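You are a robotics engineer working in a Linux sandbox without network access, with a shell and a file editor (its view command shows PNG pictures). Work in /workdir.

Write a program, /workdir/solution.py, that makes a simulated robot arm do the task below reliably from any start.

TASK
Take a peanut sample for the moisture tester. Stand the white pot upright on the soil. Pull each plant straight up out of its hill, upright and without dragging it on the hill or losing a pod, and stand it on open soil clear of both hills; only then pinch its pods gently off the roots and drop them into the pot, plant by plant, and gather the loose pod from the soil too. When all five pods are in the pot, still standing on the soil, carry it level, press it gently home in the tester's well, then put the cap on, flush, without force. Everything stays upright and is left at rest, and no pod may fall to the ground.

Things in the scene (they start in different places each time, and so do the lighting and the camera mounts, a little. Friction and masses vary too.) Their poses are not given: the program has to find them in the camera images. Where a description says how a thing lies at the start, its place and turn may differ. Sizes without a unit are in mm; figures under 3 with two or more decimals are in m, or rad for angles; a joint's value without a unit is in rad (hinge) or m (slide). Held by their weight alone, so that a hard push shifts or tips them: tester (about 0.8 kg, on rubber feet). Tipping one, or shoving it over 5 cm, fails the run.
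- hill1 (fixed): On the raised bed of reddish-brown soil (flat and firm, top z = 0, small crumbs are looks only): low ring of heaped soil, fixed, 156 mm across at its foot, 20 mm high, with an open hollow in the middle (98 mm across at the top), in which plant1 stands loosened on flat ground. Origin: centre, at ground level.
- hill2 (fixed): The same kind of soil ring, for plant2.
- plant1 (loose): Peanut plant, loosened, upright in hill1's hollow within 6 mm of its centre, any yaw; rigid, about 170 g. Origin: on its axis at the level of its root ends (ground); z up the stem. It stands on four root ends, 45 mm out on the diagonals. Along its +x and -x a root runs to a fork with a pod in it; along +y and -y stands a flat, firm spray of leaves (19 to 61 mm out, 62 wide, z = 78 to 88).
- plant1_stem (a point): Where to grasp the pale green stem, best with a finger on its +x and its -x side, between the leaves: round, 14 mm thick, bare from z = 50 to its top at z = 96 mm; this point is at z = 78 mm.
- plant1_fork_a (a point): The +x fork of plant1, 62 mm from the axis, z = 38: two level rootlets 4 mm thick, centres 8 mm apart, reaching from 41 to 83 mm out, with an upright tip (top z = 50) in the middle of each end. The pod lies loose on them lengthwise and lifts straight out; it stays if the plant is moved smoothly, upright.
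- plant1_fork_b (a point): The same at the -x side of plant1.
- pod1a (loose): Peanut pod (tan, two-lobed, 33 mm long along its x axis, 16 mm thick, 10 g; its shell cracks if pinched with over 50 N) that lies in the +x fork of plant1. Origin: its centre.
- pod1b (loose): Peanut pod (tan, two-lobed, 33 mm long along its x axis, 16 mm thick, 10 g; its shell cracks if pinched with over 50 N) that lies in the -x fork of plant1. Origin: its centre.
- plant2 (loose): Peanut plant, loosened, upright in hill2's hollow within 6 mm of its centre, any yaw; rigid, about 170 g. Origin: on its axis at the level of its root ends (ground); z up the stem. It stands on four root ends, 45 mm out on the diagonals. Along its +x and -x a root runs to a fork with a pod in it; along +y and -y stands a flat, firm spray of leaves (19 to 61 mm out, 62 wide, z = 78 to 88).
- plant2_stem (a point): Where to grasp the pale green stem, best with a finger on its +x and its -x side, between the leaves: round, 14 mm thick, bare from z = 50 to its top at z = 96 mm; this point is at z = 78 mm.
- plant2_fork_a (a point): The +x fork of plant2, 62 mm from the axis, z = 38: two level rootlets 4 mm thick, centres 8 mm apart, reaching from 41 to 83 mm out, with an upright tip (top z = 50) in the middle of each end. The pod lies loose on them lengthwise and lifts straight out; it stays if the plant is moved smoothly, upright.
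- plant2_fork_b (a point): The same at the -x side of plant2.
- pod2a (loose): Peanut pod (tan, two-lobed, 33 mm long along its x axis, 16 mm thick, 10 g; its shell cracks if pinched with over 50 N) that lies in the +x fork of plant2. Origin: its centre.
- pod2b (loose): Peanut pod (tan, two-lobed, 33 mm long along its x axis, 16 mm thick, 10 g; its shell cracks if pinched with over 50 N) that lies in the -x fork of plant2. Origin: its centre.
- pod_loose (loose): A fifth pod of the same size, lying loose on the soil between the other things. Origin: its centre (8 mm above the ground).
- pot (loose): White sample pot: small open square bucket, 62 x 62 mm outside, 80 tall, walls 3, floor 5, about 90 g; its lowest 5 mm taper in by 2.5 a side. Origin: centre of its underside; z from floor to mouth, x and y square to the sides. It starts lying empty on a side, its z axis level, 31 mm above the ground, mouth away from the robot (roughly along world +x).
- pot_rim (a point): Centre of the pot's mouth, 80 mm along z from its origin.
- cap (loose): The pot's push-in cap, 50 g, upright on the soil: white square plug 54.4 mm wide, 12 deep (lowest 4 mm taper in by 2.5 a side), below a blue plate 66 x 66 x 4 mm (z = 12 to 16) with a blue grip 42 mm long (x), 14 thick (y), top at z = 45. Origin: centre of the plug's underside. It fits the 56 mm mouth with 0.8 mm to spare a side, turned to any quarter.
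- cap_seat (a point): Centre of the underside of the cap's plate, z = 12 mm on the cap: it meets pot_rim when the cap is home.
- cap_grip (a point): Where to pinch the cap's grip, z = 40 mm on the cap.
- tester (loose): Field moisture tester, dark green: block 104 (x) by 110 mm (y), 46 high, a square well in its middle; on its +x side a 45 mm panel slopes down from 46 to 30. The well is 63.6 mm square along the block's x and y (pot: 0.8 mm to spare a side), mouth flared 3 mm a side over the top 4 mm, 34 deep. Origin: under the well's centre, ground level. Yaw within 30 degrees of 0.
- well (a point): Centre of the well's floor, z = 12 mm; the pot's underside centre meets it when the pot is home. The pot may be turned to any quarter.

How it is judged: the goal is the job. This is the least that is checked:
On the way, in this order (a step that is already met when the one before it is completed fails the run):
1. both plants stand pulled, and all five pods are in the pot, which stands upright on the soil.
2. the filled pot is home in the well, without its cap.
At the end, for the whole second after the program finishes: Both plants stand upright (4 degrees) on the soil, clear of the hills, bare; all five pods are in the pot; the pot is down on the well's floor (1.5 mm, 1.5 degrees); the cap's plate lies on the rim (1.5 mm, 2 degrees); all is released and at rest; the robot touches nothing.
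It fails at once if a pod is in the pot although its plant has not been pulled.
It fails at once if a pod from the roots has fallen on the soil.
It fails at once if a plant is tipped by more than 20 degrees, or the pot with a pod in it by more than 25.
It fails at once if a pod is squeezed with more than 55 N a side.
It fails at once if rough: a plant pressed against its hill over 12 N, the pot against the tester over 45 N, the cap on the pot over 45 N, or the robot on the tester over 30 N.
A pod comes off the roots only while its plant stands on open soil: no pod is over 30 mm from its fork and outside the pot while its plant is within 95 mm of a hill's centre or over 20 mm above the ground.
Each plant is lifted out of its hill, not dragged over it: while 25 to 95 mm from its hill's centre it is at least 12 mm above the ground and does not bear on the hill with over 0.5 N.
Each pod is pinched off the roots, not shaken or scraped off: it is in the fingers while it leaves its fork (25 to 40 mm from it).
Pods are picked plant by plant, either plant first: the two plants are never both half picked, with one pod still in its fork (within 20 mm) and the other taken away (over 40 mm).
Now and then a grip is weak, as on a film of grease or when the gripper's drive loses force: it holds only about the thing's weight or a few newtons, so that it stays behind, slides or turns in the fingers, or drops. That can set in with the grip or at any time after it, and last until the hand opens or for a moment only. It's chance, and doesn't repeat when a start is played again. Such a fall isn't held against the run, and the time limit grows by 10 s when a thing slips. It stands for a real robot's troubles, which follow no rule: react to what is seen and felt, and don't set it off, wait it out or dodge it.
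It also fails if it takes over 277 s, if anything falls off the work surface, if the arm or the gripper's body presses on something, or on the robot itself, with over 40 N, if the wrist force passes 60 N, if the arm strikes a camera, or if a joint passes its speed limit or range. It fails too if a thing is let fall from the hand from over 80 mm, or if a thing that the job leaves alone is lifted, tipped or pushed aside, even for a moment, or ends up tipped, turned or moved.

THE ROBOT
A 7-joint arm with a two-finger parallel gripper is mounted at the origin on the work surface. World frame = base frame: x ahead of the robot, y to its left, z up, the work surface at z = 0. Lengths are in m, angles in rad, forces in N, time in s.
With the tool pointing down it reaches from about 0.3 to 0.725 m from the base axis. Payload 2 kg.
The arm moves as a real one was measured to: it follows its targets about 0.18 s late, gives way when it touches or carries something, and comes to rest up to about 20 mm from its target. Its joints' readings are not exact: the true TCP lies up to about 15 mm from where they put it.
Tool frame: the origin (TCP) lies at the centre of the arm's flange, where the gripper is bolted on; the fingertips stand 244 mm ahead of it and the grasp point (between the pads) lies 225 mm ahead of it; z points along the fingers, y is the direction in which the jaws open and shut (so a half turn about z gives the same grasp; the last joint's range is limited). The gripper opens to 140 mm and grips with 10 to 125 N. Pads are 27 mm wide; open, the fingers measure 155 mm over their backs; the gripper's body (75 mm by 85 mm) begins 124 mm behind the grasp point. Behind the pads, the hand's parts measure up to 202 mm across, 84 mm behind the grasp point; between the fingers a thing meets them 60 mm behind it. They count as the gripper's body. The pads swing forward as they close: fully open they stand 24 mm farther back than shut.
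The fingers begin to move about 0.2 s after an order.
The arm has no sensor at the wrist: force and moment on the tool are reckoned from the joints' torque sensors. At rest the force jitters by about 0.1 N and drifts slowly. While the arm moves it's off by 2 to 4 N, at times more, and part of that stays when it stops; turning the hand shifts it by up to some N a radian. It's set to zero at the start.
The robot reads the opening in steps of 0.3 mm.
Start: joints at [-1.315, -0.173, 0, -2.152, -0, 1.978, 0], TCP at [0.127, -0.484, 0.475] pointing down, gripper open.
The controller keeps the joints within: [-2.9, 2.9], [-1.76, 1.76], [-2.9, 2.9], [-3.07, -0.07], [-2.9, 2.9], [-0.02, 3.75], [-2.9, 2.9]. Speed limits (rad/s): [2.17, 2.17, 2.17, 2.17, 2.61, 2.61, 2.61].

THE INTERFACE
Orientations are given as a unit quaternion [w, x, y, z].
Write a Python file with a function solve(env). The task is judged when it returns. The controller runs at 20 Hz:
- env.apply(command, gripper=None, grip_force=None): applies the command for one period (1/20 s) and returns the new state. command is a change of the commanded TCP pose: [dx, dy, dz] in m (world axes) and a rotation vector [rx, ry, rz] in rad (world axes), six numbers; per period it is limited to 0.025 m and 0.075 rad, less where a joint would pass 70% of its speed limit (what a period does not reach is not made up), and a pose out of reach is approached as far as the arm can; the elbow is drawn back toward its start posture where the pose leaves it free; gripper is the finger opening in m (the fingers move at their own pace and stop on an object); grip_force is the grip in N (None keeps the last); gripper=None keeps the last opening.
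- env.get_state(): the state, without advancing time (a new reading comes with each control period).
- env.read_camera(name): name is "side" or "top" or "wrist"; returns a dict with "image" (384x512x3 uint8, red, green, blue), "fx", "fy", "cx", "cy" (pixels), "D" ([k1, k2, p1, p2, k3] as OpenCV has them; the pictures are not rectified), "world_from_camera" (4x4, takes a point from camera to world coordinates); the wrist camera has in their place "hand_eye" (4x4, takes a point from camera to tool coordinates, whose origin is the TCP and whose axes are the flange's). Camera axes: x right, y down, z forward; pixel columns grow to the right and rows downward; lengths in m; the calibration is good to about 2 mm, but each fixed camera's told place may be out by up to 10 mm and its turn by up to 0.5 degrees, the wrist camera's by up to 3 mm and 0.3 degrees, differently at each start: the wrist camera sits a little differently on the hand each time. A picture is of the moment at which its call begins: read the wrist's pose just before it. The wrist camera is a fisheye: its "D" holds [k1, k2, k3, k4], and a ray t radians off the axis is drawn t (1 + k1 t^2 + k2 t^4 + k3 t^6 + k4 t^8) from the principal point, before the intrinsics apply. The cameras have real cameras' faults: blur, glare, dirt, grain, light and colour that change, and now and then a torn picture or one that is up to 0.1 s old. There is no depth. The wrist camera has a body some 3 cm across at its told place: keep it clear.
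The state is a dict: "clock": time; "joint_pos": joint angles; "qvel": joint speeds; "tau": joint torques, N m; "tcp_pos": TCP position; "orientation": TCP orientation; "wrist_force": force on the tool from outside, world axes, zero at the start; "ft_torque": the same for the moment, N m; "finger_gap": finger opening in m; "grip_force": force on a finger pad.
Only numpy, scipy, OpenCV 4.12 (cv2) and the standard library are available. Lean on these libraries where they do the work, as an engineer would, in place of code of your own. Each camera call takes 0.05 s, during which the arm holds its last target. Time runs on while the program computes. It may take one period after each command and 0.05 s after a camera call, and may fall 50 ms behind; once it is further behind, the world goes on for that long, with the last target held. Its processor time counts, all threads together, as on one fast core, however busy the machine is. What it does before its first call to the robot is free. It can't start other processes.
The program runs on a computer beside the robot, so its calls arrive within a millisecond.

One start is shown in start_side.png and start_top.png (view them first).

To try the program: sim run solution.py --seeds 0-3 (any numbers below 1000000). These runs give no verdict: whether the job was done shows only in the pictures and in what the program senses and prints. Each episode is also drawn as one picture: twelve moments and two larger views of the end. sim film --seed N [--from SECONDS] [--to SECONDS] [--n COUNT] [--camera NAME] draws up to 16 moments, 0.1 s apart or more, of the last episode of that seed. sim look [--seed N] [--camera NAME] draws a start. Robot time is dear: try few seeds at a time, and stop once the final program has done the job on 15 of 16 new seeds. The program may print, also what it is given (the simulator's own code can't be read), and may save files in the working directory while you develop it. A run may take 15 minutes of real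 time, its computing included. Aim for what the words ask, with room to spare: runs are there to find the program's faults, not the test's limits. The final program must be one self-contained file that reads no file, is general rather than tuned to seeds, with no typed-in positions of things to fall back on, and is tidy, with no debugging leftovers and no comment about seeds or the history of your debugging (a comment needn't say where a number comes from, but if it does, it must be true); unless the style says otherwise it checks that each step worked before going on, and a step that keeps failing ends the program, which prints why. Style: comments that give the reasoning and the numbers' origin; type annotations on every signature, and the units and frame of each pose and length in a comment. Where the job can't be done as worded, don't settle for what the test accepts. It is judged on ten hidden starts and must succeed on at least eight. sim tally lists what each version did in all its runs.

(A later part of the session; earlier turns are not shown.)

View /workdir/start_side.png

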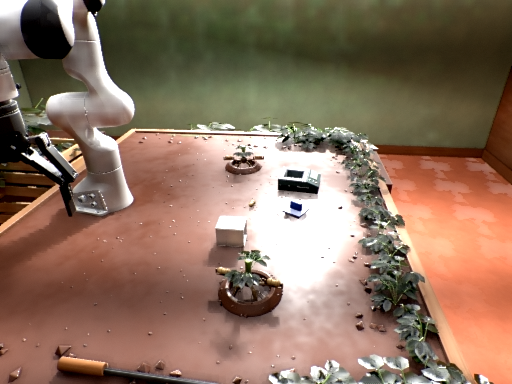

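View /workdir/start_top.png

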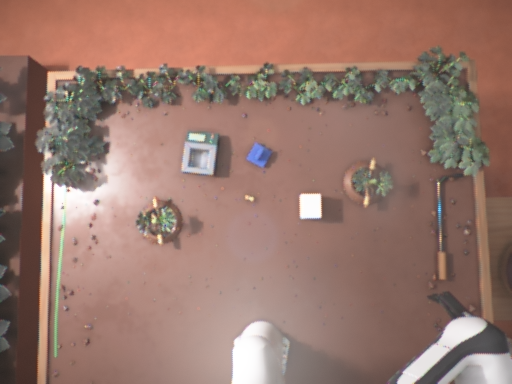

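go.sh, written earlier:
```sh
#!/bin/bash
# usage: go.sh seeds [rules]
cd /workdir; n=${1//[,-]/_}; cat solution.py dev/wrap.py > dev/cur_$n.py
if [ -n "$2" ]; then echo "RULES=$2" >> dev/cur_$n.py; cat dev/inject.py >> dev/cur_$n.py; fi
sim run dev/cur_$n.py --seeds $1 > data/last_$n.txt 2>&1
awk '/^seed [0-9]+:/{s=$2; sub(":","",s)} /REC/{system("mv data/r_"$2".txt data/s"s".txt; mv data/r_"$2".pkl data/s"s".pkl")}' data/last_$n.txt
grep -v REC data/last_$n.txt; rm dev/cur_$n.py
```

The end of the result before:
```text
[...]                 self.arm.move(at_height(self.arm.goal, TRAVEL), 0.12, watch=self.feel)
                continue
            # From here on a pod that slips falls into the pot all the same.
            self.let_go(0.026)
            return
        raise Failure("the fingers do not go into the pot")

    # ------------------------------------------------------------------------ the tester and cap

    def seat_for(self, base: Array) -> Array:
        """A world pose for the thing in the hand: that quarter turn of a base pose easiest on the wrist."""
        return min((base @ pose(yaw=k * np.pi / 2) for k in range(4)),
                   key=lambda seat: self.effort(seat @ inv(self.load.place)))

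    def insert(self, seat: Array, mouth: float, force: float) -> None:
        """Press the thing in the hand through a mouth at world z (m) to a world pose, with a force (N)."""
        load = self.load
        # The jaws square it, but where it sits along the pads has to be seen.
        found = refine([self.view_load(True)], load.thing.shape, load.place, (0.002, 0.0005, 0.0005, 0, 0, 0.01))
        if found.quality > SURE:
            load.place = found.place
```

```bash
cd /workdir && sed -n 1186,1232p solution.py; echo ......; sed -n 1495,1563p solution.py
```

```bash
cd /workdir && cat dev/go.sh dev/wrap.py dev/inject.py dev/ed.py dev/views.py dev/show.py dev/ends.py; sim tally; cat data/s3.txt; cat data/s4.txt
```

```text
        nowhere to put it, so it is lifted again and carried on, for as long as the fingers have it.
        """
        load = self.load
        load.outline = load.outline or traced(self.view_load(True), load.thing.shape, load.place)
        self.carry(upright(load.thing.place, place[2, 3]), min(speed, 0.1))
        legs = [place]
        for _ in range(2 * TRIES):
            try:
                for leg in legs:
                    self.carry(leg, speed)
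                return
            except Slid as slid:
                self.report(str(slid))
                self.arm.halt()
                legs = [upright(self.arm.goal @ load.place, place[2, 3]), place]
        raise Setback(f"the {load.thing.name} keeps sliding")

    def set_down(self, margin: float = 0.006) -> None:
        """Lower the thing in the hand, by feel from a margin (m) above the soil, and let go."""
        load = self.load
        self.arm.move(nudged(self.arm.goal, Z * min(0.0, margin - (self.arm.goal @ load.place)[2, 3])), 0.1)
        self.arm.press(self.arm.goal[2, 3] - margin - 0.012, 3.0)
        load.thing.place = upright(self.arm.hand() @ load.place)
        self.let_go(load.grip.opening)

    def spot_near(self, thing: Thing) -> Array:
        """The nearest world point (m) on open soil with room for the pot or the cap and the fingers."""
        spots = open_soil(0.37)
        spots = spots[clearance(spots, self.others(thing)) > 0.075]
        return spots[np.argmin(norm(spots - thing.place[:3, 3], axis=1))]

    def empty_hand(self) -> None:
        """After a setback, put down what is still in the fingers, and draw back."""
        self.arm.halt()
        load = self.load
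        if load:
            thing = load.thing
            thing.place, thing.lost = self.arm.hand() @ load.place, True
            try:
                # A plant can stand on a hill's ring; the pot and the cap need flat soil.
                if thing not in self.plants and clearance(thing.place[:3, 3] * (1, 1, 0), self.others(thing)) < 0.045:
                    height = 0.112 if thing is self.cap else 0.062
                    self.carry_over(pose(self.spot_near(thing) + height * Z, yaw_of(thing.place)), 0.15)
                self.set_down(0.025)
                return
            except Setback as setback:
                self.report(f"setback: {setback}")
......
        """Press the thing in the hand through a mouth at world z (m) to a world pose, with a force (N)."""
        load = self.load
        # The jaws square it, but where it sits along the pads has to be seen.
        found = refine([self.view_load(True)], load.thing.shape, load.place, (0.002, 0.0005, 0.0005, 0, 0, 0.01))
        if found.quality > SURE:
            load.place = found.place
        self.arm.move(at_height(seat, mouth + 0.006) @ inv(load.place), 0.08, watch=self.feel)
        self.arm.settle(watch=self.feel)
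        for wiggle in (0.0, 0.02):
            self.arm.press((seat @ inv(load.place))[2, 3] - 0.006, force, wiggle)
            self.feel()
            short = load.thing.place[2, 3] - seat[2, 3]
            if short < 0.002:
                break
        # Caught on a taper it stays 8 mm or more short; less than that is a slide too small to see.
        if short > 0.006:
            raise Setback(f"the {load.thing.name} stuck {short * 1000:.0f} mm short of home")
        load.thing.place = upright(load.thing.place, seat[2, 3])
        self.let_go(load.grip.opening)

    def confirm(self, thing: Thing) -> None:
        """See that a thing just let go sits at the height it should, not on the taper above."""
        self.arm.opening = WIDE
        self.arm.move(at_height(self.arm.goal, max(self.arm.goal[2, 3], 0.16)))
        self.arm.settle(0.004)
        views = [self.eyes.wrist()]
        home, *higher = (locate(views, thing.shape, [nudged(thing.place, rise * Z)], 0.0025)
                         for rise in (0, 0.009, 0.018, 0.03))
        if max(fit.quality for fit in higher) > max(1.3 * home.quality, FAIR):
            thing.lost = True
            raise Setback(f"the {thing.name} is not home")
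        if home.quality > SURE:
            thing.place = home.place

    def load_tester(self) -> None:
        if self.pot.lost:
            self.find_pot([0.0, WELL_FLOOR, TESTER_TOP - 0.002], 0.05)
            if self.pot.shape is not pot_shape:
                raise Failure("the filled pot has fallen over")
            if self.pot.place[2, 3] == WELL_FLOOR and apart(self.pot.place, self.tester.place) < 0.005:
                return
        self.aim(self.tester, min((self.tester.place @ local for local in quarters(0.075)), key=self.effort))
        self.take(self.pot, POT_GRIP)
        seat = self.seat_for(upright(self.tester.place, WELL_FLOOR))
        # 16 mm over the tester, or over the plants if one stands by the way.
        way = np.linspace(self.pot.place[:3, 3], seat[:3, 3], 12) * (1, 1, 0) + 0.062 * Z
        self.carry_over(at_height(seat, 0.062 if clearance(way, self.plants).min() > 0.065 else 0.112), 0.15)
        self.insert(seat, TESTER_TOP, 9.0)
        self.confirm(self.pot)

    def put_cap_on(self) -> None:
        rim = WELL_FLOOR + POT_HEIGHT
        if self.cap.lost:
            self.find_again(self.cap, [0.0, TESTER_TOP, rim - PLUG_DEPTH, rim], 0.07, 0.005)
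            if self.cap.place[2, 3] == rim - PLUG_DEPTH and apart(self.cap.place, self.pot.place) < 0.004:
                return
        self.take(self.cap, CAP_GRIP)
        seat = self.seat_for(upright(self.pot.place, rim - PLUG_DEPTH))
        self.carry_over(at_height(seat, 0.112), 0.25)  # 16 mm over the plants, 20 over the pot
        self.insert(seat, rim, 7.0)
        self.confirm(self.cap)


def solve(env: Any) -> None:
    cv2.setNumThreads(1)  # all threads' time counts, so more of them gain nothing
    try:
        Job(env).run()
    except (Failure, Setback) as failure:
        print(f"Stopped: {failure}")
```

```text
#!/bin/bash
# usage: go.sh seeds [rules]
cd /workdir; n=${1//[,-]/_}; cat solution.py dev/wrap.py > dev/cur_$n.py
if [ -n "$2" ]; then echo "RULES=$2" >> dev/cur_$n.py; cat dev/inject.py >> dev/cur_$n.py; fi
sim run dev/cur_$n.py --seeds $1 > data/last_$n.txt 2>&1
awk '/^seed [0-9]+:/{s=$2; sub(":","",s)} /REC/{system("mv data/r_"$2".txt data/s"s".txt; mv data/r_"$2".pkl data/s"s".pkl")}' data/last_$n.txt
grep -v REC data/last_$n.txt; rm dev/cur_$n.py

# ---- dev recorder (appended to a copy of the solution)
import pickle as _pk, time as _tm, traceback as _tb, os as _os
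np.set_printoptions(precision=1,suppress=True,linewidth=170)
_R=dict(lut=1,views=[],fits=[],steps=[],top=None,ev=[]); _J={}
def _clk(): return _J['arm'].state['clock'] if 'arm' in _J else 0
def _ps(T): return '%s y%.1f t%.1f'%(T[:3,3]*1e3,np.degrees(yaw_of(T)),np.degrees(tilt_of(T)))
def _log(m): _R['ev'].append('%6.1f %s'%(_clk(),m))
_T0=_tm.time()
def _hook(o,n,after):
    f=getattr(o,n) if not isinstance(o,dict) else o[n]
    def g(*a,**k):
        t=_clk(); c=_tm.process_time()
        r=f(*a,**k); after(r,a,k,t,_tm.process_time()-c); return r
    (o.__setitem__(n,g) if isinstance(o,dict) else setattr(o,n,g))
def _step(r,a,k,t,c): s=a[0]; _J['arm']=s; _R['steps'].append((s.state,s.goal,s.opening))
_hook(Arm,'step',_step)
def _view(v,a,k,t,c): v.idx=len(_R['views']); _R['views'].append(dict(t=_clk(),image=cv2.imencode('.jpg',(v.image*.9).clip(0,255).astype(np.uint8),[cv2.IMWRITE_JPEG_QUALITY,98,cv2.IMWRITE_JPEG_SAMPLING_FACTOR,cv2.IMWRITE_JPEG_SAMPLING_FACTOR_444])[1],camera=v.camera,valid=np.packbits(v.valid),joints=v.joints,gap=a[0].arm.gap))
_hook(Eyes,'wrist',_view)
_hook(Eyes,'top',lambda v,a,k,t,c:_R.update(top=(v.image.astype(np.uint8),v.matrix,v.camera)))
def _name(s): return (s.func.__name__,s.keywords) if isinstance(s,partial) else (s.__name__,{})
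def _loc(f,a,k,t,c):
    vs=a[0]; sh=a[1] if len(a)>1 else k['shape']; ids=[getattr(v,'idx',-1) for v in vs]
    _R['fits'].append((_clk(),ids,[v.camera for v in vs],_name(sh),f.place,f.quality)); _log('  locate %s v%s %s q%.2f cpu%.2f'%(_name(sh)[0],ids,_ps(f.place),f.quality,c))
_hook(globals(),'locate',_loc)
def _err(s): d=difference(s.hand(),s.goal); return '%s %s'%(d[:3]*1e3,np.degrees(d[3:]))
_hook(Arm,'settle',lambda r,a,k,t,c:_log('settle%s %.2fs %s'%(a[1:2],_clk()-t,_err(a[0]))) if len(a)<2 or _clk()-t>1 else None)
_hook(Arm,'close',lambda r,a,k,t,c:_log('close gap %.1f F %.1f %s'%(a[0].gap*1e3,a[0].state['grip_force'],_err(a[0]))))
_hook(Arm,'press',lambda r,a,k,t,c:_log('press %.1fs thing %s'%(_clk()-t,_ps(a[0].hand()@_J['job'].load.place))))
_hook(Eyes,'calibrate',lambda r,a,k,t,c:_log('calib n%d %s cpu%.2f'%(len(a[1]),a[0].arm.offsets*1e3,c)))
_hook(Eyes,'find_mount',lambda r,a,k,t,c:_log('mount %s cpu%.2f'%(a[0].mount[:3,3]*1e3,c)))
_hook(Job,'__init__',lambda r,a,k,t,c:(_J.update(job=a[0]),_log('init cpu%.2f '%c+' '.join('%s%s'%(x.name,x.place[:2,3]*1e3) for x in a[0].things))))
_hook(Job,'grasp',lambda r,a,k,t,c:_log('grasp %s held %s'%(a[1].name,_ps(a[0].load.place))))
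def _scan(r,a,k,t,c):
    if 'blur' in k and _J['job'].load: _R['fits'].append((_clk(),[a[0][0].idx],[a[0][0].camera],_name(_J['job'].load.thing.shape),a[2],r[0])); _log('    slide v%d %.2f best %d %.2f gap %.1f F %.0f'%(a[0][0].idx,r[:2].max(),r.argmax(),r.max(),_J['arm'].gap*1e3,_J['arm'].state['grip_force']))
_hook(globals(),'scan',_scan)
def _ref(f,a,k,t,c):
    if a[3][0] in(.001,.002): _R['fits'].append((_clk(),[v.idx for v in a[0]],[v.camera for v in a[0]],_name(a[1]),f.place,f.quality)); _log('  refine %s %s q%.2f'%(_name(a[1])[0],_ps(f.place),f.quality))
_hook(globals(),'refine',_ref)
_hook(Job,'plan_standing',lambda r,a,k,t,c:_log('plan_standing %s cpu%.2f'%(r and (_ps(r[0]),_ps(r[1])),c)))
_hook(Job,'plan_plant',lambda r,a,k,t,c:_log('plan_plant %s cpu%.2f'%(_ps(r),c)))
_print=print
def print(m): _log('## '+m); _print(m)
_solve=solve
_W=dict(cam=0,ncam=0,app=0)
class _Env:
    def __init__(s,e): s.e=e
    def get_state(s): return s.e.get_state()
    def apply(s,*a,**k): t=_tm.time(); r=s.e.apply(*a,**k); _W['app']+=_tm.time()-t; return r
    def read_camera(s,n): t=_tm.time(); r=s.e.read_camera(n); _W['cam']+=_tm.time()-t; _W['ncam']+=1; return r
def solve(env):
    env=_Env(env)
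    try: _solve(INJECT(env) if 'INJECT' in globals() else env)
    except Exception: _print(_tb.format_exc())
    finally:
        tag='%d'%(_tm.time()*1e6); _print('REC',tag); _print('wall %.0f'%(_tm.time()-_T0),{k:round(v) for k,v in _W.items()})
        open(f'data/r_{tag}.txt','w').write('\n'.join(_R['ev'])+'\n'); _pk.dump(_R,open(f'data/r_{tag}.pkl','wb'))
# rule: (grasp kind, its number, seconds after the grasp, ticks of opening)
class INJECT:
    def __init__(s,e): s.e=e; s.cur=None; s.n={}; s.left=0; s.get_state=e.get_state; s.read_camera=e.read_camera
    def apply(s,c,gripper=None,grip_force=None):
        L=_J['job'].load if 'job' in _J else None
        if L is not None and L is not s.cur:
            s.cur=L; k={id(STEM_GRIP):'plant',id(POT_GRIP):'pot',id(LYING_GRIP):'lying',id(CAP_GRIP):'cap'}.get(id(L.grip),'pod'); s.n[k]=s.n.get(k,0)+1; s.key=(k,s.n[k]); s.t=_clk(); s.fired=False
        if L is not None and not s.fired:
            for k,n,d,ticks in RULES:
                if (k,n)==s.key and _clk()>s.t+d: s.fired=True; s.left=ticks; s.g=L.grip.gap+.007; print('INJECT %s %.1f'%(k,_clk()))
        if s.left>0: s.left-=1; gripper=s.g
        return s.e.apply(c,gripper=gripper,grip_force=grip_force)
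class Ed:
    def __init__(s,p='solution.py'): s.p=p; s.s=open(p).read()
    def rep(s,a,b):
        assert s.s.count(a)==1,(s.s.count(a),a); s.s=s.s.replace(a,b)
    def between(s,a,b,new):
        assert s.s.count(a)==1,(s.s.count(a),a); i=s.s.index(a); j=s.s.index(b,i) if b else len(s.s); s.s=s.s[:i]+new+s.s[j:]
    def save(s): open(s.p,'w').write(s.s)
from show import *
ims=[];lab=[]
for a in sys.argv[1:]:
    s,l=a.split(':'); R=load(s)
    for i in map(int,l.split(',')): ims.append((R['V'][i].image*1.1).clip(0,255).astype(np.uint8)[20:400,80:560]); lab.append(f"{s} v{i} {R['views'][i]['t']:.1f}")
mosaic(ims,'m0.png',4,lab)
import sys,pickle; sys.path[:0]=['.','dev']
import solution as S; from solution import *; from mos import *
def load(seed):
    R=pickle.load(open(f'data/s{seed}.pkl','rb')); R['V']=[View(cv2.imdecode(v['image'],1).astype(np.float32)/.9 if 'lut' in R else cv2.LUT(cv2.imdecode(v['image'],1),HIGHLIGHTS),WRIST_MATRIX,v['camera'],np.unpackbits(v['valid']).reshape(448,640),v['joints']) for v in R['views']]; return R
def draw(v,shape,T,h=110,Z=1.5,col=(255,0,255)):
    im=cv2.resize(np.clip(v.image*.95,0,255).astype(np.uint8),None,fx=Z,fy=Z,interpolation=cv2.INTER_CUBIC); _,px,n,_=lay_out(v,shape,T,4)
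    for p in (px+.5)*Z-.5: cv2.line(im,tuple(p[0].round().astype(int)),tuple(p[-1].round().astype(int)),col,1)
    h=int(h*Z); im=cv2.copyMakeBorder(im,h,h,h,h,0); x,y=np.clip((px.mean((0,1))*Z).astype(int),0,[im.shape[1]-2*h,im.shape[0]-2*h]); return im[y:y+2*h,x:x+2*h]
if __name__=='__main__':
    R=load(sys.argv[1]); t0,t1=float(sys.argv[2]),float(sys.argv[3]); ims=[];lab=[]; last=None
    F=[f for f in R['fits'] if t0<=f[0]<=t1 and f[1][0]>=0]
    F=F[::max(1,-(-len(F)//int(sys.argv[4] if len(sys.argv)>4 else 18)))]
    for t,ids,cams,(n,kw),T,q in F:
        v=R['V'][ids[-1]]; v.camera=cams[-1]; ims.append(draw(v,partial(getattr(S,n),**kw),T)); lab.append('%.1f v%d %s %.2f'%(t,ids[-1],n[:7],q))
    mosaic(ims,'m0.png',6,lab)
import sys,glob,cv2,numpy as np,os
ims=[]
for s in sys.argv[1:]:
    f=max(glob.glob(f'pics/film_*_{s}.png'),key=os.path.getmtime); im=cv2.imread(f)[675:]; im=np.hstack([im[60:330,150:450],im[70:340,680:1130]]).copy(); cv2.putText(im,s,(5,20),0,.7,(0,255,255),2); ims.append(im)
while len(ims)%2: ims.append(ims[0]*0)
cv2.imwrite('m1.png',np.vstack([np.hstack(ims[i:i+2]) for i in range(0,len(ims),2)]))
version 1, dev/e0.py: 2 runs, on seeds 0-1; peak wrist force 0 N, highest fall 0 mm
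version 2, dev/e1.py: 2 runs, on seeds 0-1; peak wrist force 3 N, highest fall 0 mm
version 3, dev/e1.py: 2 runs, on seeds 0-1; peak wrist force 3 N, highest fall 0 mm
version 4, dev/cur.py: 1 runs, on seeds 1; peak wrist force 18 N, highest fall 29 mm
version 5, dev/e2.py: 1 runs, on seeds 2; peak wrist force 0 N, highest fall 0 mm
version 6, dev/e2.py: 1 runs, on seeds 2; peak wrist force 2 N, highest fall 0 mm
version 7, dev/cur.py: 3 runs, on seeds 0-2; peak wrist force 12 N, highest fall 35 mm
version 8, dev/cur.py: 4 runs, on seeds 0,12,29,34; peak wrist force 13 N, highest fall 29 mm
version 9, dev/cur_3.py: 1 runs, on seeds 3; peak wrist force 7 N, highest fall 42 mm
version 10, dev/cur_5.py: 1 runs, on seeds 5; peak wrist force 12 N, highest fall 79 mm
version 11, dev/cur_4.py: 1 runs, on seeds 4; peak wrist force 17 N, highest fall 90 mm
The program as it stands hasn't run.
   0.0 init cpu1.21 cap[640.9  -9.9] tester[622.8 194.9] pot[ 471. -137.] plant 1[406.4 317. ] plant 2[ 542.  -407.2]
  13.7 mount [-84.7   8.9  19.9] cpu2.24
  13.7   locate turned_cap_shape v[2] [641.  -18.4   0.9] y30.0 t0.0 q0.63 cpu0.93
  13.7   locate turned_cap_shape v[2] [640.8 -18.4   1.7] y30.1 t0.0 q0.63 cpu0.03
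  13.7   locate turned_cap_shape v[3] [646.3 -21.8   0.3] y30.0 t0.0 q0.60 cpu0.48
  13.7   locate turned_cap_shape v[5] [641.  -15.8   0.5] y30.3 t0.0 q0.68 cpu0.49
  13.7   locate tester_shape v[3] [628.2 185.2   3. ] y-22.1 t0.0 q0.71 cpu0.17
  13.7   locate tester_shape v[2] [625.3 186.1  -4.1] y-22.0 t0.0 q0.64 cpu0.03
  13.7   locate tester_shape v[3] [628.2 185.1   3.2] y-22.1 t0.0 q0.71 cpu0.03
  13.7   locate tester_shape v[4] [627.7 190.7  10.4] y-22.0 t0.0 q0.38 cpu0.50
  13.7   locate lying_pot_shape v[1] [ 464.7 -143.6   -0. ] y10.8 t0.0 q0.82 cpu0.74
  13.7   locate lying_pot_shape v[0] [ 460.7 -144.4   -0.8] y10.3 t0.0 q0.66 cpu0.58
  13.7   locate lying_pot_shape v[1] [ 464.8 -143.6   -0.4] y10.8 t0.0 q0.82 cpu0.03
  13.7   locate lying_pot_shape v[2] [ 466.9 -147.4    0.8] y10.3 t0.0 q0.70 cpu0.03
  13.7   locate lying_pot_shape v[6] [ 465.6 -140.9    0.6] y10.7 t0.0 q0.81 cpu0.60
  13.7   locate plant_shape v[4] [406.9 338.1  -3.7] y41.0 t0.0 q0.58 cpu0.71
  13.7   locate plant_shape v[3] [404.6 334.3  -2.5] y40.5 t0.0 q0.43 cpu0.04
  13.7   locate plant_shape v[4] [406.9 338.1  -4. ] y40.9 t0.0 q0.59 cpu0.04
  13.7   locate plant_shape v[0] [ 533.8 -407.1    2.3] y36.5 t0.0 q0.52 cpu0.74
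  13.7   locate plant_shape v[0] [ 533.6 -406.7    4.1] y36.2 t0.0 q0.52 cpu0.04
  13.7 calib n12 [-2.1  7.  11.6  5.8 14.9 -0.1 -1. ] cpu0.63
  13.7   locate turned_cap_shape v[2] [642.2  -4.3   0. ] y30.1 t0.0 q0.67 cpu0.03
  13.7   locate tester_shape v[3] [625.5 198.8   0. ] y-21.9 t0.0 q0.71 cpu0.02
  13.7   locate lying_pot_shape v[1] [ 469.  -133.5    0. ] y10.8 t0.0 q0.81 cpu0.03
  13.7   locate plant_shape v[4] [400.8 347.    0. ] y40.6 t0.0 q0.57 cpu0.04
  13.7   locate plant_shape v[0] [ 543.4 -398.3    0. ] y34.7 t0.0 q0.54 cpu0.03
  13.7   locate pod_shape v[-1, -1] [478.7   1.2   8. ] y41.5 t0.0 q0.65 cpu1.30
  13.7   locate pod_shape v[-1] [ 563.6 -471.8    8. ] y44.8 t0.0 q0.41 cpu0.68
  13.7   locate pod_shape v[-1] [377.4 308.1   8. ] y102.8 t0.0 q0.43 cpu0.62
  13.7   locate pod_shape v[-1] [553.4 463.6   8. ] y30.4 t0.0 q0.44 cpu0.09
  13.7 plan_standing ('[ 2.  0. 33.] y0.0 t35.5', '[500. 100.   0.] y68.6 t0.0') cpu0.08
  17.6   locate lying_pot_shape v[7] [ 468.9 -133.6    0. ] y10.6 t0.0 q0.82 cpu0.58
  21.5 settle() 0.30s [ 1.3  0.7 -0.8] [0.1 0.  0.1]
  22.4 close gap 61.4 F 40.6 [ 1.5  0.7 -0.6] [ 0.1 -0.   0.1]
  22.4 grasp pot held [15.9 -0.  28.5] y0.1 t35.5
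  24.4 ## INJECT lying 24.4
  25.1 ## 25.1 s: setback: the pot slipped out of the fingers
  30.5   locate pot_shape v[8, 9] [518.6  28.2   0. ] y51.1 t0.0 q0.33 cpu2.61
  30.5   locate lying_pot_shape v[8, 9] [523.2  25.3   0. ] y135.7 t0.0 q0.30 cpu2.53
  30.5   locate lying_pot_shape v[8, 9] [517.5  29.7   0. ] y-41.9 t0.0 q0.26 cpu0.06
  30.5 ## 30.5 s: done: stand the pot up
  30.5 plan_plant [ 480. -220.   38.] y34.7 t0.0 cpu0.01
  34.6 settle(0.004,) 1.25s [ 0.6  0.5 -0.9] [0. 0. 0.]
  34.7   locate plant_shape v[10] [ 543.2 -398.     0. ] y34.4 t0.0 q0.53 cpu0.55
  36.6 settle() 0.40s [ 0.4 -0.4  0.2] [0.1 0.1 0.1]
  37.7 close gap 11.4 F 48.6 [ 0.5 -0.2  0.2] [ 0.3 -0.1  0.2]
  37.7 grasp plant 2 held [-0.3 -0.  78.2] y-89.8 t0.3
  38.1     slide v12 0.31 best 0 0.31 gap 11.4 F 49
  38.4     slide v13 0.29 best 0 0.29 gap 11.4 F 49
  38.7     slide v14 0.29 best 0 0.29 gap 11.4 F 49
  39.3     slide v15 0.29 best 0 0.29 gap 11.4 F 49
  39.6     slide v16 0.29 best 0 0.29 gap 11.4 F 49
  39.9     slide v17 0.28 best 0 0.28 gap 11.4 F 49
  40.2     slide v18 0.28 best 0 0.28 gap 11.4 F 49
  40.6     slide v19 0.28 best 0 0.28 gap 11.4 F 49
  40.9     slide v20 0.28 best 0 0.28 gap 11.4 F 49
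  41.2     slide v21 0.27 best 0 0.27 gap 11.4 F 49
  41.5     slide v22 0.28 best 0 0.28 gap 11.4 F 49
  41.8     slide v23 0.28 best 0 0.28 gap 11.4 F 49
  42.1     slide v24 0.28 best 0 0.28 gap 11.4 F 49
  42.5     slide v25 0.28 best 0 0.28 gap 11.4 F 49
  44.1 press 0.8s thing [ 481.2 -221.2    0.5] y34.6 t0.1
  45.2 ## 45.2 s: done: pull plant 2
  47.4   locate plant_shape v[26] [ 481.4 -222.3    0. ] y33.8 t0.0 q0.61 cpu0.58
  47.4   locate plant_shape v[26] [ 481.2 -222.1    0. ] y34.2 t0.0 q0.61 cpu0.10
  47.4   refine pod_shape [ 531.1 -188.8   47. ] y33.8 t0.0 q0.42
  47.4   refine pod_shape [ 533.2 -187.5   47. ] y33.8 t0.0 q0.67
  47.4   refine pod_shape [ 533.5 -187.3   47. ] y33.8 t0.0 q0.69
  49.5 settle() 0.45s [ 0.3 -0.5 -0.1] [ 0.2  0.1 -0.1]
  50.4 close gap 14.2 F 14.6 [ 0.3 -0.5 -0.1] [ 0.2  0.1 -0. ]
  50.4 grasp pod held [-0.  -0.  10.9] y-0.0 t0.2
  50.7 ## INJECT pod 50.7
  51.3 ## 51.3 s: setback: the pod slipped out of the fingers
  53.8   locate plant_shape v[27] [ 481.3 -222.3    0. ] y34.0 t0.0 q0.58 cpu0.53
  53.8   locate plant_shape v[27] [ 481.4 -222.4    0. ] y33.7 t0.0 q0.59 cpu0.12
  53.8   refine pod_shape [ 530.9 -188.9   47. ] y33.7 t0.0 q0.45
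  53.8   refine pod_shape [ 532.5 -187.8   47. ] y33.7 t0.0 q0.47
  53.8   refine pod_shape [ 534.5 -186.4   47. ] y33.7 t0.0 q0.42
  55.9 settle() 0.40s [ 0.4 -0.2  0.1] [ 0.2  0.1 -0.1]
  56.8 close gap 0.0 F 0.0 [ 0.4 -0.2  0.1] [ 0.2  0.1 -0.1]
  61.4   locate pod_shape v[-1] [ 477.5 -259.2    8. ] y89.7 t0.0 q0.21 cpu0.58
  61.4   locate pod_shape v[-1] [471.4  58.5   8. ] y41.4 t0.0 q0.48 cpu0.60
  61.4   locate pod_shape v[-1, -1] [518.1 -97.5   8. ] y5.8 t0.0 q0.74 cpu0.16
  61.4   locate pod_shape v[-1, -1] [500.4 -15.9   8. ] y-103.8 t0.0 q0.23 cpu0.12
  63.1   locate pod_shape v[30] [518.8 -97.    8. ] y6.1 t0.0 q0.78 cpu0.54
  65.5 settle() 0.45s [ 0.5 -0.2  0.3] [ 0.1 -0.  -0. ]
  66.4 close gap 14.2 F 15.0 [ 0.5 -0.2  0.3] [ 0.1 -0.  -0. ]
  66.4 grasp pod held [-0.5 -0.  13.8] y-0.0 t0.1
  68.9   locate pot_shape v[31] [509.3  21.8   0. ] y53.4 t0.0 q0.30 cpu0.48
  71.0 ## 71.0 s: done: pick pod 1 of plant 2
  72.7   locate plant_shape v[32] [ 480.7 -222.6    0. ] y34.7 t0.0 q0.50 cpu0.51
< truncated lines 214-262 >
...pick pod 1 of plant 1
 115.3   locate plant_shape v[55] [361.  160.2   0. ] y41.0 t0.0 q0.44 cpu0.56
 115.3   locate plant_shape v[55] [359.5 160.9   0. ] y42.5 t0.0 q0.36 cpu0.10
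 115.3   refine pod_shape [314.  119.3  47. ] y41.0 t0.0 q0.63
 115.3   refine pod_shape [314.2 119.5  47. ] y41.0 t0.0 q0.63
 115.3   refine pod_shape [315.6 120.2  47. ] y41.0 t0.0 q0.64
 117.7 settle() 0.75s [0.1 0.  1.1] [ 0.1 -0.1  0.1]
 118.6 close gap 14.2 F 14.5 [0.1 0.  1.1] [ 0.1 -0.1  0. ]
 118.6 grasp pod held [-0.1 -0.  12.1] y0.0 t0.2
 121.2   locate pot_shape v[56] [516.9  34.6   0. ] y55.5 t0.0 q0.10 cpu0.49
 123.3 ## 123.3 s: done: pick pod 2 of plant 1
 124.9   locate tester_shape v[57] [624.8 200.1   0. ] y-21.9 t0.0 q0.66 cpu0.56
 126.7   locate pot_shape v[58] [527.7  38.2   0. ] y48.1 t0.0 q0.19 cpu0.58
 126.7   locate pot_shape v[58] [525.1  38.9   0. ] y45.9 t0.0 q0.19 cpu0.28
 128.3   locate pot_shape v[59] [533.5  31.9   0. ] y55.9 t0.0 q0.22 cpu0.70
 128.3   locate pot_shape v[58, 59] [527.1  36.4   0. ] y55.4 t0.0 q0.17 cpu0.44
 131.6   locate pot_shape v[60] [531.9  27.6   0. ] y84.5 t0.0 q0.15 cpu0.74
 131.6   locate pot_shape v[58, 59, 60] [529.1  34.9   0. ] y53.3 t0.0 q0.12 cpu0.67
 131.6 ## 131.6 s: setback: the pot is not to be seen where it should be
 136.5   locate pot_shape v[61, 62] [553.5  72.2   0. ] y56.8 t0.0 q0.26 cpu1.98
 136.5   locate lying_pot_shape v[61, 62] [557.4  76.7   0. ] y55.8 t0.0 q0.80 cpu0.63
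 136.5   locate lying_pot_shape v[61, 62] [557.8  77.5   0. ] y-124.3 t0.0 q0.73 cpu0.05
 136.5 ## Stopped: the filled pot has fallen over
   0.0 init cpu1.29 cap[645.8  63.6] tester[ 546.2 -388.2] pot[489.4 -64.6] plant 1[541.9 250.9] plant 2[441.6 433.7]
  13.9 mount [-84.4   9.2  16. ] cpu2.41
  13.9   locate turned_cap_shape v[2] [655.4  46.1   6.9] y-26.8 t0.0 q0.69 cpu0.97
  13.9   locate turned_cap_shape v[1] [643.9  49.2   9.3] y-30.3 t0.0 q0.16 cpu0.49
  13.9   locate turned_cap_shape v[2] [655.   46.1   8.7] y-26.8 t0.0 q0.70 cpu0.03
  13.9   locate turned_cap_shape v[3] [662.9  47.1  -0.6] y-27.4 t0.0 q0.59 cpu0.45
  13.9   locate turned_cap_shape v[5] [655.1  48.4   7.6] y-26.7 t0.0 q0.75 cpu0.59
  13.9   locate tester_shape v[0] [ 547.3 -406.6    0.4] y2.6 t0.0 q0.77 cpu0.68
  13.9   locate tester_shape v[0] [ 547.3 -406.6    0.5] y2.6 t0.0 q0.77 cpu0.03
  13.9   locate lying_pot_shape v[1] [495.7 -79.2  -0.2] y-10.4 t0.0 q0.71 cpu0.42
  13.9   locate lying_pot_shape v[0] [490.7 -75.7   4.3] y-12.1 t0.0 q0.05 cpu0.05
  13.9   locate lying_pot_shape v[1] [495.7 -79.2   0. ] y-10.3 t0.0 q0.70 cpu0.04
  13.9   locate lying_pot_shape v[2] [498.4 -82.    2.8] y-10.7 t0.0 q0.74 cpu0.04
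  13.9   locate lying_pot_shape v[3] [504.  -83.8  -0.4] y-9.7 t0.0 q0.47 cpu0.04
  13.9   locate lying_pot_shape v[6] [496.1 -76.5   0.7] y-10.2 t0.0 q0.81 cpu0.64
  13.9   locate plant_shape v[3] [561.5 253.4  -1.3] y-37.0 t0.0 q0.57 cpu0.77
  13.9   locate plant_shape v[2] [557.8 253.1  -4.8] y-37.3 t0.0 q0.50 cpu0.04
  13.9   locate plant_shape v[3] [561.5 253.4  -1.5] y-37.0 t0.0 q0.57 cpu0.03
  13.9   locate plant_shape v[4] [567.8 252.9  -2.2] y-37.6 t0.0 q0.52 cpu0.62
  13.9   locate plant_shape v[4] [459.3 430.9   0.6] y-68.5 t0.0 q0.59 cpu0.82
  13.9   locate plant_shape v[3] [455.4 430.3  -6.7] y-68.2 t0.0 q0.48 cpu0.04
  13.9   locate plant_shape v[4] [459.2 430.9   0.9] y-68.5 t0.0 q0.59 cpu0.03
  13.9 calib n13 [-2.2  3.4 10.1  3.5 16.3  0.2  0.9] cpu0.79
  13.9   locate turned_cap_shape v[2] [656.6  59.5   0. ] y-27.0 t0.0 q0.69 cpu0.03
  13.9   locate tester_shape v[0] [ 555.7 -396.7    0. ] y2.5 t0.0 q0.78 cpu0.03
  13.9   locate lying_pot_shape v[1] [498.3 -69.    0. ] y-10.4 t0.0 q0.70 cpu0.04
  13.9   locate plant_shape v[3] [557.2 264.5   0. ] y-37.2 t0.0 q0.57 cpu0.04
  13.9   locate plant_shape v[4] [451.6 440.4   0. ] y-69.1 t0.0 q0.62 cpu0.04
  13.9   locate pod_shape v[-1, -1] [546.  95.   8.] y-36.2 t0.0 q0.73 cpu1.18
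  13.9   locate pod_shape v[-1, -1] [535.  439.3   8. ] y89.6 t0.0 q0.23 cpu1.16
  13.9   locate pod_shape v[-1] [529.  519.3   8. ] y-45.1 t0.0 q0.30 cpu0.11
  13.9   locate pod_shape v[-1, -1] [486.8 314.5   8. ] y-75.0 t0.0 q0.33 cpu0.67
  13.9 plan_standing ('[ 2.  0. 33.] y0.0 t35.5', '[ 540. -240.    0.] y4.7 t0.0') cpu0.08
  17.7   locate lying_pot_shape v[7] [498.2 -69.    0. ] y-10.3 t0.0 q0.85 cpu0.53
  21.9 settle() 0.35s [ 1.9  0.7 -0.6] [ 0.  -0.1 -0. ]
  22.8 close gap 61.9 F 8.5 [ 2.1  1.1 -0.4] [ 0.1 -0.1 -0. ]
  22.8 ## 22.8 s: the grip on the pot is weak; taking hold again
  24.1 close gap 61.4 F 40.8 [ 2.3  1.3 -0.1] [ 0.2 -0.2 -0.1]
  24.1 grasp pot held [15.7 -0.  29.1] y-0.1 t35.4
  33.7 press 1.2s thing [ 541.7 -240.5   -0.1] y4.6 t0.3
  38.5   locate pot_shape v[8] [ 540.5 -243.2    0. ] y8.9 t0.0 q0.76 cpu0.56
  38.5 ## 38.5 s: done: stand the pot up
  38.5 plan_plant [360. 260.  38.] y-69.1 t0.0 cpu0.01
  41.8 settle(0.004,) 1.05s [ 0.5  0.6 -0.7] [ 0.   0.2 -0.2]
  42.0   locate plant_shape v[9] [451.5 440.5   0. ] y-68.5 t0.0 q0.54 cpu0.58
  44.1 settle() 0.55s [ 1.1  0.2 -0.3] [-0.1 -0.1 -0.1]
  45.1 close gap 11.7 F 48.6 [ 0.8  0.2 -0.5] [-0.5 -0.4 -0.1]
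  45.1 grasp plant 2 held [-1.  -0.  77.5] y89.9 t0.6
  45.6     slide v11 0.28 best 0 0.28 gap 11.7 F 49
  45.9     slide v12 0.28 best 0 0.28 gap 11.7 F 49
  46.2     slide v13 0.28 best 0 0.28 gap 11.7 F 49
  46.6     slide v14 0.27 best 0 0.27 gap 11.7 F 49
  46.9     slide v15 0.27 best 0 0.27 gap 11.7 F 49
  47.2     slide v16 0.27 best 0 0.27 gap 11.7 F 49
  47.4 ## INJECT plant 47.4
  47.5     slide v17 0.27 best 0 0.27 gap 11.7 F 49
  47.8     slide v18 0.06 best 11 0.25 gap 18.4 F 0
  47.9     slide v19 0.10 best 4 0.14 gap 18.4 F 0
  47.9 ## 47.9 s: the plant 2 slid 8 mm in the fingers
  48.6     slide v20 0.06 best 0 0.06 gap 9.5 F 47
  48.9     slide v21 0.06 best 0 0.06 gap 9.5 F 47
  49.2     slide v22 0.06 best 0 0.06 gap 9.5 F 47
  49.5     slide v23 0.07 best 0 0.07 gap 9.5 F 47
  49.8     slide v24 0.07 best 0 0.07 gap 9.5 F 47
  50.1     slide v25 0.06 best 0 0.06 gap 9.5 F 47
  50.4     slide v26 0.05 best 0 0.05 gap 9.5 F 47
  50.8     slide v27 0.05 best 0 0.05 gap 9.5 F 47
  51.3     slide v28 0.05 best 0 0.05 gap 9.5 F 47
  52.7 press 0.7s thing [362.3 261.8  29. ] y-69.1 t1.0
  53.9 ## 53.9 s: done: pull plant 2
  55.9   locate plant_shape v[29] [360.9 272.6   0. ] y-72.2 t0.0 q0.47 cpu0.54
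  55.9   locate plant_shape v[29] [360.5 272.7   0. ] y-70.2 t0.0 q0.49 cpu0.11
  55.9   refine pod_shape [380.5 214.5  47. ] y-70.2 t0.0 q0.76
  55.9   refine pod_shape [380.7 214.5  47. ] y-70.2 t0.0 q0.80
  55.9   refine pod_shape [380.  213.3  47. ] y-70.3 t0.0 q0.63
  58.0 settle() 0.40s [-0.1 -0.4  0.6] [-0.2  0.2  0. ]
  58.9 close gap 14.2 F 14.5 [ 0.  -0.7  0.6] [-0.2  0.2 -0. ]
  58.9 grasp pod held [-0.7 -0.  11.6] y-0.0 t0.3
  62.4   locate pot_shape v[30] [ 540.3 -242.9    0. ] y8.9 t0.0 q0.60 cpu0.51
  64.4 ## 64.4 s: done: pick pod 1 of plant 2
  66.8   locate plant_shape v[31] [365.2 276.    0. ] y-65.9 t0.0 q0.43 cpu0.51
  66.8   locate plant_shape v[31] [356.2 282.4   0. ] y-71.9 t0.0 q0.40 cpu0.09
  66.8   refine pod_shape [340.  333.3  47. ] y-65.8 t0.0 q0.68
  66.8   refine pod_shape [340.  332.8  47. ] y-65.8 t0.0 q0.65
  66.8   refine pod_shape [340.8 333.   47. ] y-65.8 t0.0 q0.69
  69.1 settle() 0.50s [ 0.4 -0.6  0.2] [-0.2  0.1  0. ]
  70.0 close gap 14.2 F 14.6 [ 0.4 -0.7  0.1] [-0.3  0.1  0.1]
  70.0 grasp pod held [-0.9 -0.  11.1] y0.1 t0.3
  73.7   locate pot_shape v[32] [ 540.  -243.6    0. ] y9.0 t0.0 q0.57 cpu0.48
  75.8 ## 75.8 s: done: pick pod 2 of plant 2
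  77.7   locate pod_shape v[33] [546.5  95.2   8. ] y-40.0 t0.0 q0.57 cpu0.56
  80.2 settle() 0.45s [ 0.6 -0.5 -0.1] [0.1 0.1 0. ]
  81.1 close gap 14.2 F 15.0 [ 0.5 -0.7 -0.2] [-0.   0.1  0.1]
  81.1 grasp loose pod held [-0.9 -0.  13.3] y0.1 t0.1
  84.1   locate pot_shape v[34] [ 540.1 -243.6    0. ] y9.1 t0.0 q0.57 cpu0.42
  86.2 ## 86.2 s: done: gather the loose pod
  86.2 plan_plant [500.  80.  38.] y-37.2 t0.0 cpu0.01
  89.4   locate plant_shape v[35] [556.7 265.1   0. ] y-38.1 t0.0 q0.48 cpu0.53
  91.4 settle() 0.50s [ 0.6  0.3 -0.4] [-0.1  0.   0.1]
  92.5 close gap 11.7 F 48.6 [ 0.3  0.4 -0.9] [-0.3 -0.  -0.2]
  92.5 grasp plant 1 held [-0.1 -0.  77.1] y89.8 t0.3
  92.9     slide v37 0.35 best 0 0.35 gap 11.7 F 49
  93.2     slide v38 0.33 best 0 0.33 gap 11.7 F 49
  93.5     slide v39 0.33 best 0 0.33 gap 11.7 F 49
  93.8     slide v40 0.34 best 0 0.34 gap 11.7 F 49
  94.2     slide v41 0.33 best 0 0.33 gap 11.7 F 49
  94.5     slide v42 0.33 best 0 0.33 gap 11.7 F 49
  94.8     slide v43 0.33 best 0 0.33 gap 11.7 F 49
  95.1     slide v44 0.32 best 0 0.32 gap 11.7 F 49
  95.4     slide v45 0.34 best 0 0.34 gap 11.7 F 49
  95.7     slide v46 0.32 best 0 0.32 gap 11.7 F 49
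  96.0     slide v47 0.31 best 0 0.31 gap 11.7 F 49
  96.3     slide v48 0.30 best 0 0.30 gap 11.7 F 49
  96.6     slide v49 0.31 best 0 0.31 gap 11.7 F 49
  96.9     slide v50 0.31 best 0 0.31 gap 11.7 F 49
  97.3     slide v51 0.31 best 0 0.31 gap 11.7 F 49
  99.0 press 0.9s thing [501.3  80.5  -0.1] y-37.1 t0.1
 100.1 ## 100.1 s: done: pull plant 1
 102.2   locate plant_shape v[52] [500.5  80.9   0. ] y-37.5 t0.0 q0.52 cpu0.53
 102.2   locate plant_shape v[52] [500.3  81.1   0. ] y-37.0 t0.0 q0.54 cpu0.10
 102.2   refine pod_shape [549.6  43.7  47. ] y-37.0 t0.0 q0.48
 102.2   refine pod_shape [550.   43.5  47. ] y-37.0 t0.0 q0.60
 102.2   refine pod_shape [550.5  42.6  47. ] y-37.0 t0.0 q0.45
 104.2 settle() 0.40s [0.7 0.4 0.2] [-0.2  0.   0.2]
 105.1 close gap 14.2 F 14.6 [0.7 0.5 0.2] [-0.1  0.   0.1]
 105.1 grasp pod held [-0.3 -0.  11.2] y0.1 t0.1
 107.7   locate pot_shape v[53] [ 540.1 -243.5    0. ] y9.1 t0.0 q0.58 cpu0.46
 109.8 ## 109.8 s: done: pick pod 1 of plant 1
 111.9   locate plant_shape v[54] [501.   81.1   0. ] y-38.2 t0.0 q0.45 cpu0.55
 111.9   locate plant_shape v[54] [488.3  91.6   0. ] y-36.9 t0.0 q0.38 cpu0.09
 111.9   refine pod_shape [452.1 120.   47. ] y-38.1 t0.0 q0.60
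 111.9   refine pod_shape [452.3 119.4  47. ] y-38.2 t0.0 q0.67
 111.9   refine pod_shape [452.4 118.9  47. ] y-38.2 t0.0 q0.60
 114.2 settle() 0.55s [ 0.5 -0.7  0.6] [-0.   0.  -0.1]
 115.1 close gap 14.2 F 14.5 [ 0.4 -0.7  0.6] [-0.   0.  -0.1]
 115.1 grasp pod held [-0.8 -0.  11.6] y-0.1 t0.0
 117.9   locate pot_shape v[55] [ 540.  -243.4    0. ] y8.7 t0.0 q0.61 cpu0.46
 120.0 ## 120.0 s: done: pick pod 2 of plant 1
 121.5   locate tester_shape v[56] [ 555.6 -396.6    0. ] y2.7 t0.0 q0.74 cpu0.55
 123.2   locate pot_shape v[57] [ 540.2 -243.6    0. ] y8.9 t0.0 q0.74 cpu0.56
 125.2 settle() 0.40s [ 0.5 -0.3 -0.2] [ 0.1  0.1 -0.1]
 126.2 close gap 60.8 F 42.6 [ 0.7 -0.3  0.1] [ 0.   0.1 -0.1]
 126.2 grasp pot held [-0.4 -0.  62.1] y-90.1 t0.1
 126.6     slide v59 0.70 best 0 0.70 gap 60.8 F 42
 126.9     slide v60 0.70 best 0 0.70 gap 60.8 F 42
 127.2     slide v61 0.70 best 0 0.70 gap 60.8 F 42
 127.5     slide v62 0.70 best 0 0.70 gap 60.8 F 42
 128.0     slide v63 0.69 best 0 0.69 gap 60.8 F 42
 128.3     slide v64 0.69 best 0 0.69 gap 60.8 F 42
 128.6     slide v65 0.69 best 0 0.69 gap 61.7 F 14
 128.9     slide v66 0.65 best 3 0.69 gap 60.3 F 49
 129.2     slide v67 0.65 best 3 0.69 gap 60.3 F 49
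 129.5     slide v68 0.66 best 3 0.70 gap 60.3 F 49
 129.8     slide v69 0.57 best 3 0.64 gap 60.3 F 49
 130.3     slide v70 0.63 best 3 0.68 gap 60.3 F 49
 130.5   refine pot_shape [-2.3  0.1 62.2] y-90.2 t0.1 q0.41
 131.5 settle() 0.60s [ 0.   0.2 -0.8] [ 0.   0.1 -0.1]
 133.5 press 2.0s thing [ 556.3 -396.2   17.4] y2.6 t0.1
 135.2 press 1.7s thing [ 556.2 -396.2   17.3] y2.2 t0.2
 137.1   locate pot_shape v[72] [ 556.  -397.6   12. ] y2.0 t0.0 q0.60 cpu0.50
 137.1   locate pot_shape v[72] [ 555.6 -395.4   21. ] y1.9 t0.0 q0.58 cpu0.04
 137.1   locate pot_shape v[72] [ 555.3 -394.8   30. ] y2.1 t0.0 q0.47 cpu0.04
 137.1   locate pot_shape v[72] [ 556.9 -396.3   42. ] y2.8 t0.0 q0.31 cpu0.04
 137.1 ## 137.1 s: done: put the pot in the tester
 139.8   locate turned_cap_shape v[73] [656.6  59.8   0. ] y-26.9 t0.0 q0.69 cpu0.56
 142.2 settle() 0.50s [ 0.5 -0.7 -0.4] [-0.1 -0.   0.1]
 143.2 close gap 12.3 F 40.2 [ 0.3  0.3 -0.6] [-0.3 -0.  -0. ]
 143.2 grasp cap held [-0.3 -0.  39.4] y-0.0 t0.3
 143.6     slide v75 0.57 best 0 0.57 gap 12.3 F 40
 143.9     slide v76 0.57 best 0 0.57 gap 13.7 F 6
 144.2     slide v77 0.57 best 0 0.57 gap 13.7 F 6
 144.5     slide v78 0.58 best 0 0.58 gap 13.7 F 6
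 144.8     slide v79 0.59 best 0 0.59 gap 13.7 F 6
 145.1     slide v80 0.59 best 0 0.59 gap 13.7 F 6
 145.4     slide v81 0.59 best 0 0.59 gap 13.7 F 6
 145.6 ## INJECT cap 145.6
 145.8     slide v82 0.59 best 0 0.59 gap 18.7 F 0
 146.1     slide v83 0.01 best 5 0.01 gap 19.0 F 0
 146.2     slide v84 0.01 best 0 0.01 gap 19.0 F 0
 146.5     slide v85 0.05 best 20 0.10 gap 9.2 F 0
 146.6     slide v86 0.07 best 0 0.07 gap 0.0 F 0
 146.7 ## 146.7 s: setback: the cap slipped out of the fingers
 150.9   locate turned_cap_shape v[87, 88] [669.4  41.5   0. ] y-29.8 t0.0 q0.75 cpu3.65
 150.9   locate turned_cap_shape v[87, 88] [669.   40.6   1.3] y-30.3 t2.2 q0.80 cpu0.42
 153.3   locate turned_cap_shape v[89] [669.1  41.4   0. ] y-29.8 t0.0 q0.70 cpu0.59
 155.6 settle() 0.45s [ 0.4  0.2 -0.4] [-0.1  0.   0.1]
 156.5 close gap 12.3 F 39.6 [ 0.5  0.3 -0.2] [-0.1 -0.   0.2]
 156.5 grasp cap held [-0.4 -0.  39.8] y0.2 t0.1
 157.0     slide v91 0.59 best 0 0.59 gap 12.3 F 39
 157.3     slide v92 0.59 best 0 0.59 gap 12.3 F 39
 157.6     slide v93 0.59 best 0 0.59 gap 12.3 F 39
 157.9     slide v94 0.59 best 0 0.59 gap 12.3 F 39
 158.2     slide v95 0.60 best 0 0.60 gap 12.3 F 39
 158.5     slide v96 0.60 best 0 0.60 gap 12.3 F 39
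 158.8     slide v97 0.59 best 0 0.59 gap 12.3 F 39
 159.1     slide v98 0.59 best 0 0.59 gap 12.3 F 39
 159.4     slide v99 0.59 best 0 0.59 gap 12.3 F 39
 159.7     slide v100 0.59 best 0 0.59 gap 12.3 F 39
 160.0     slide v101 0.59 best 0 0.59 gap 12.3 F 39
 160.3     slide v102 0.59 best 1 0.59 gap 12.3 F 39
 160.6     slide v103 0.61 best 1 0.61 gap 12.3 F 39
 160.9     slide v104 0.61 best 1 0.61 gap 12.3 F 39
 161.2     slide v105 0.61 best 2 0.61 gap 12.3 F 39
 161.5     slide v106 0.62 best 2 0.62 gap 12.3 F 39
 161.8     slide v107 0.57 best 2 0.57 gap 12.3 F 39
 162.1     slide v108 0.44 best 3 0.46 gap 12.3 F 39
 162.7     slide v109 0.46 best 2 0.46 gap 12.3 F 39
 162.9   refine turned_cap_shape [-1.4 -0.1 39.7] y0.1 t0.1 q0.28
 164.3 settle() 0.90s [ 0.5  1.1 -1.4] [0.2 0.1 0.2]
 165.8 press 1.4s thing [ 557.2 -396.5   80.4] y-87.9 t0.3
 167.6   locate turned_cap_shape v[111] [ 555.  -396.1   80. ] y-88.1 t0.0 q0.58 cpu0.47
 167.6   locate turned_cap_shape v[111] [ 554.1 -394.3   89. ] y-87.6 t0.0 q0.50 cpu0.04
 167.6   locate turned_cap_shape v[111] [ 553.3 -393.    98. ] y-87.6 t0.0 q0.45 cpu0.03
 167.6   locate turned_cap_shape v[111] [ 554.  -394.2  110. ] y-87.3 t0.0 q0.28 cpu0.03
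 167.6 ## 167.6 s: done: put the cap on
```

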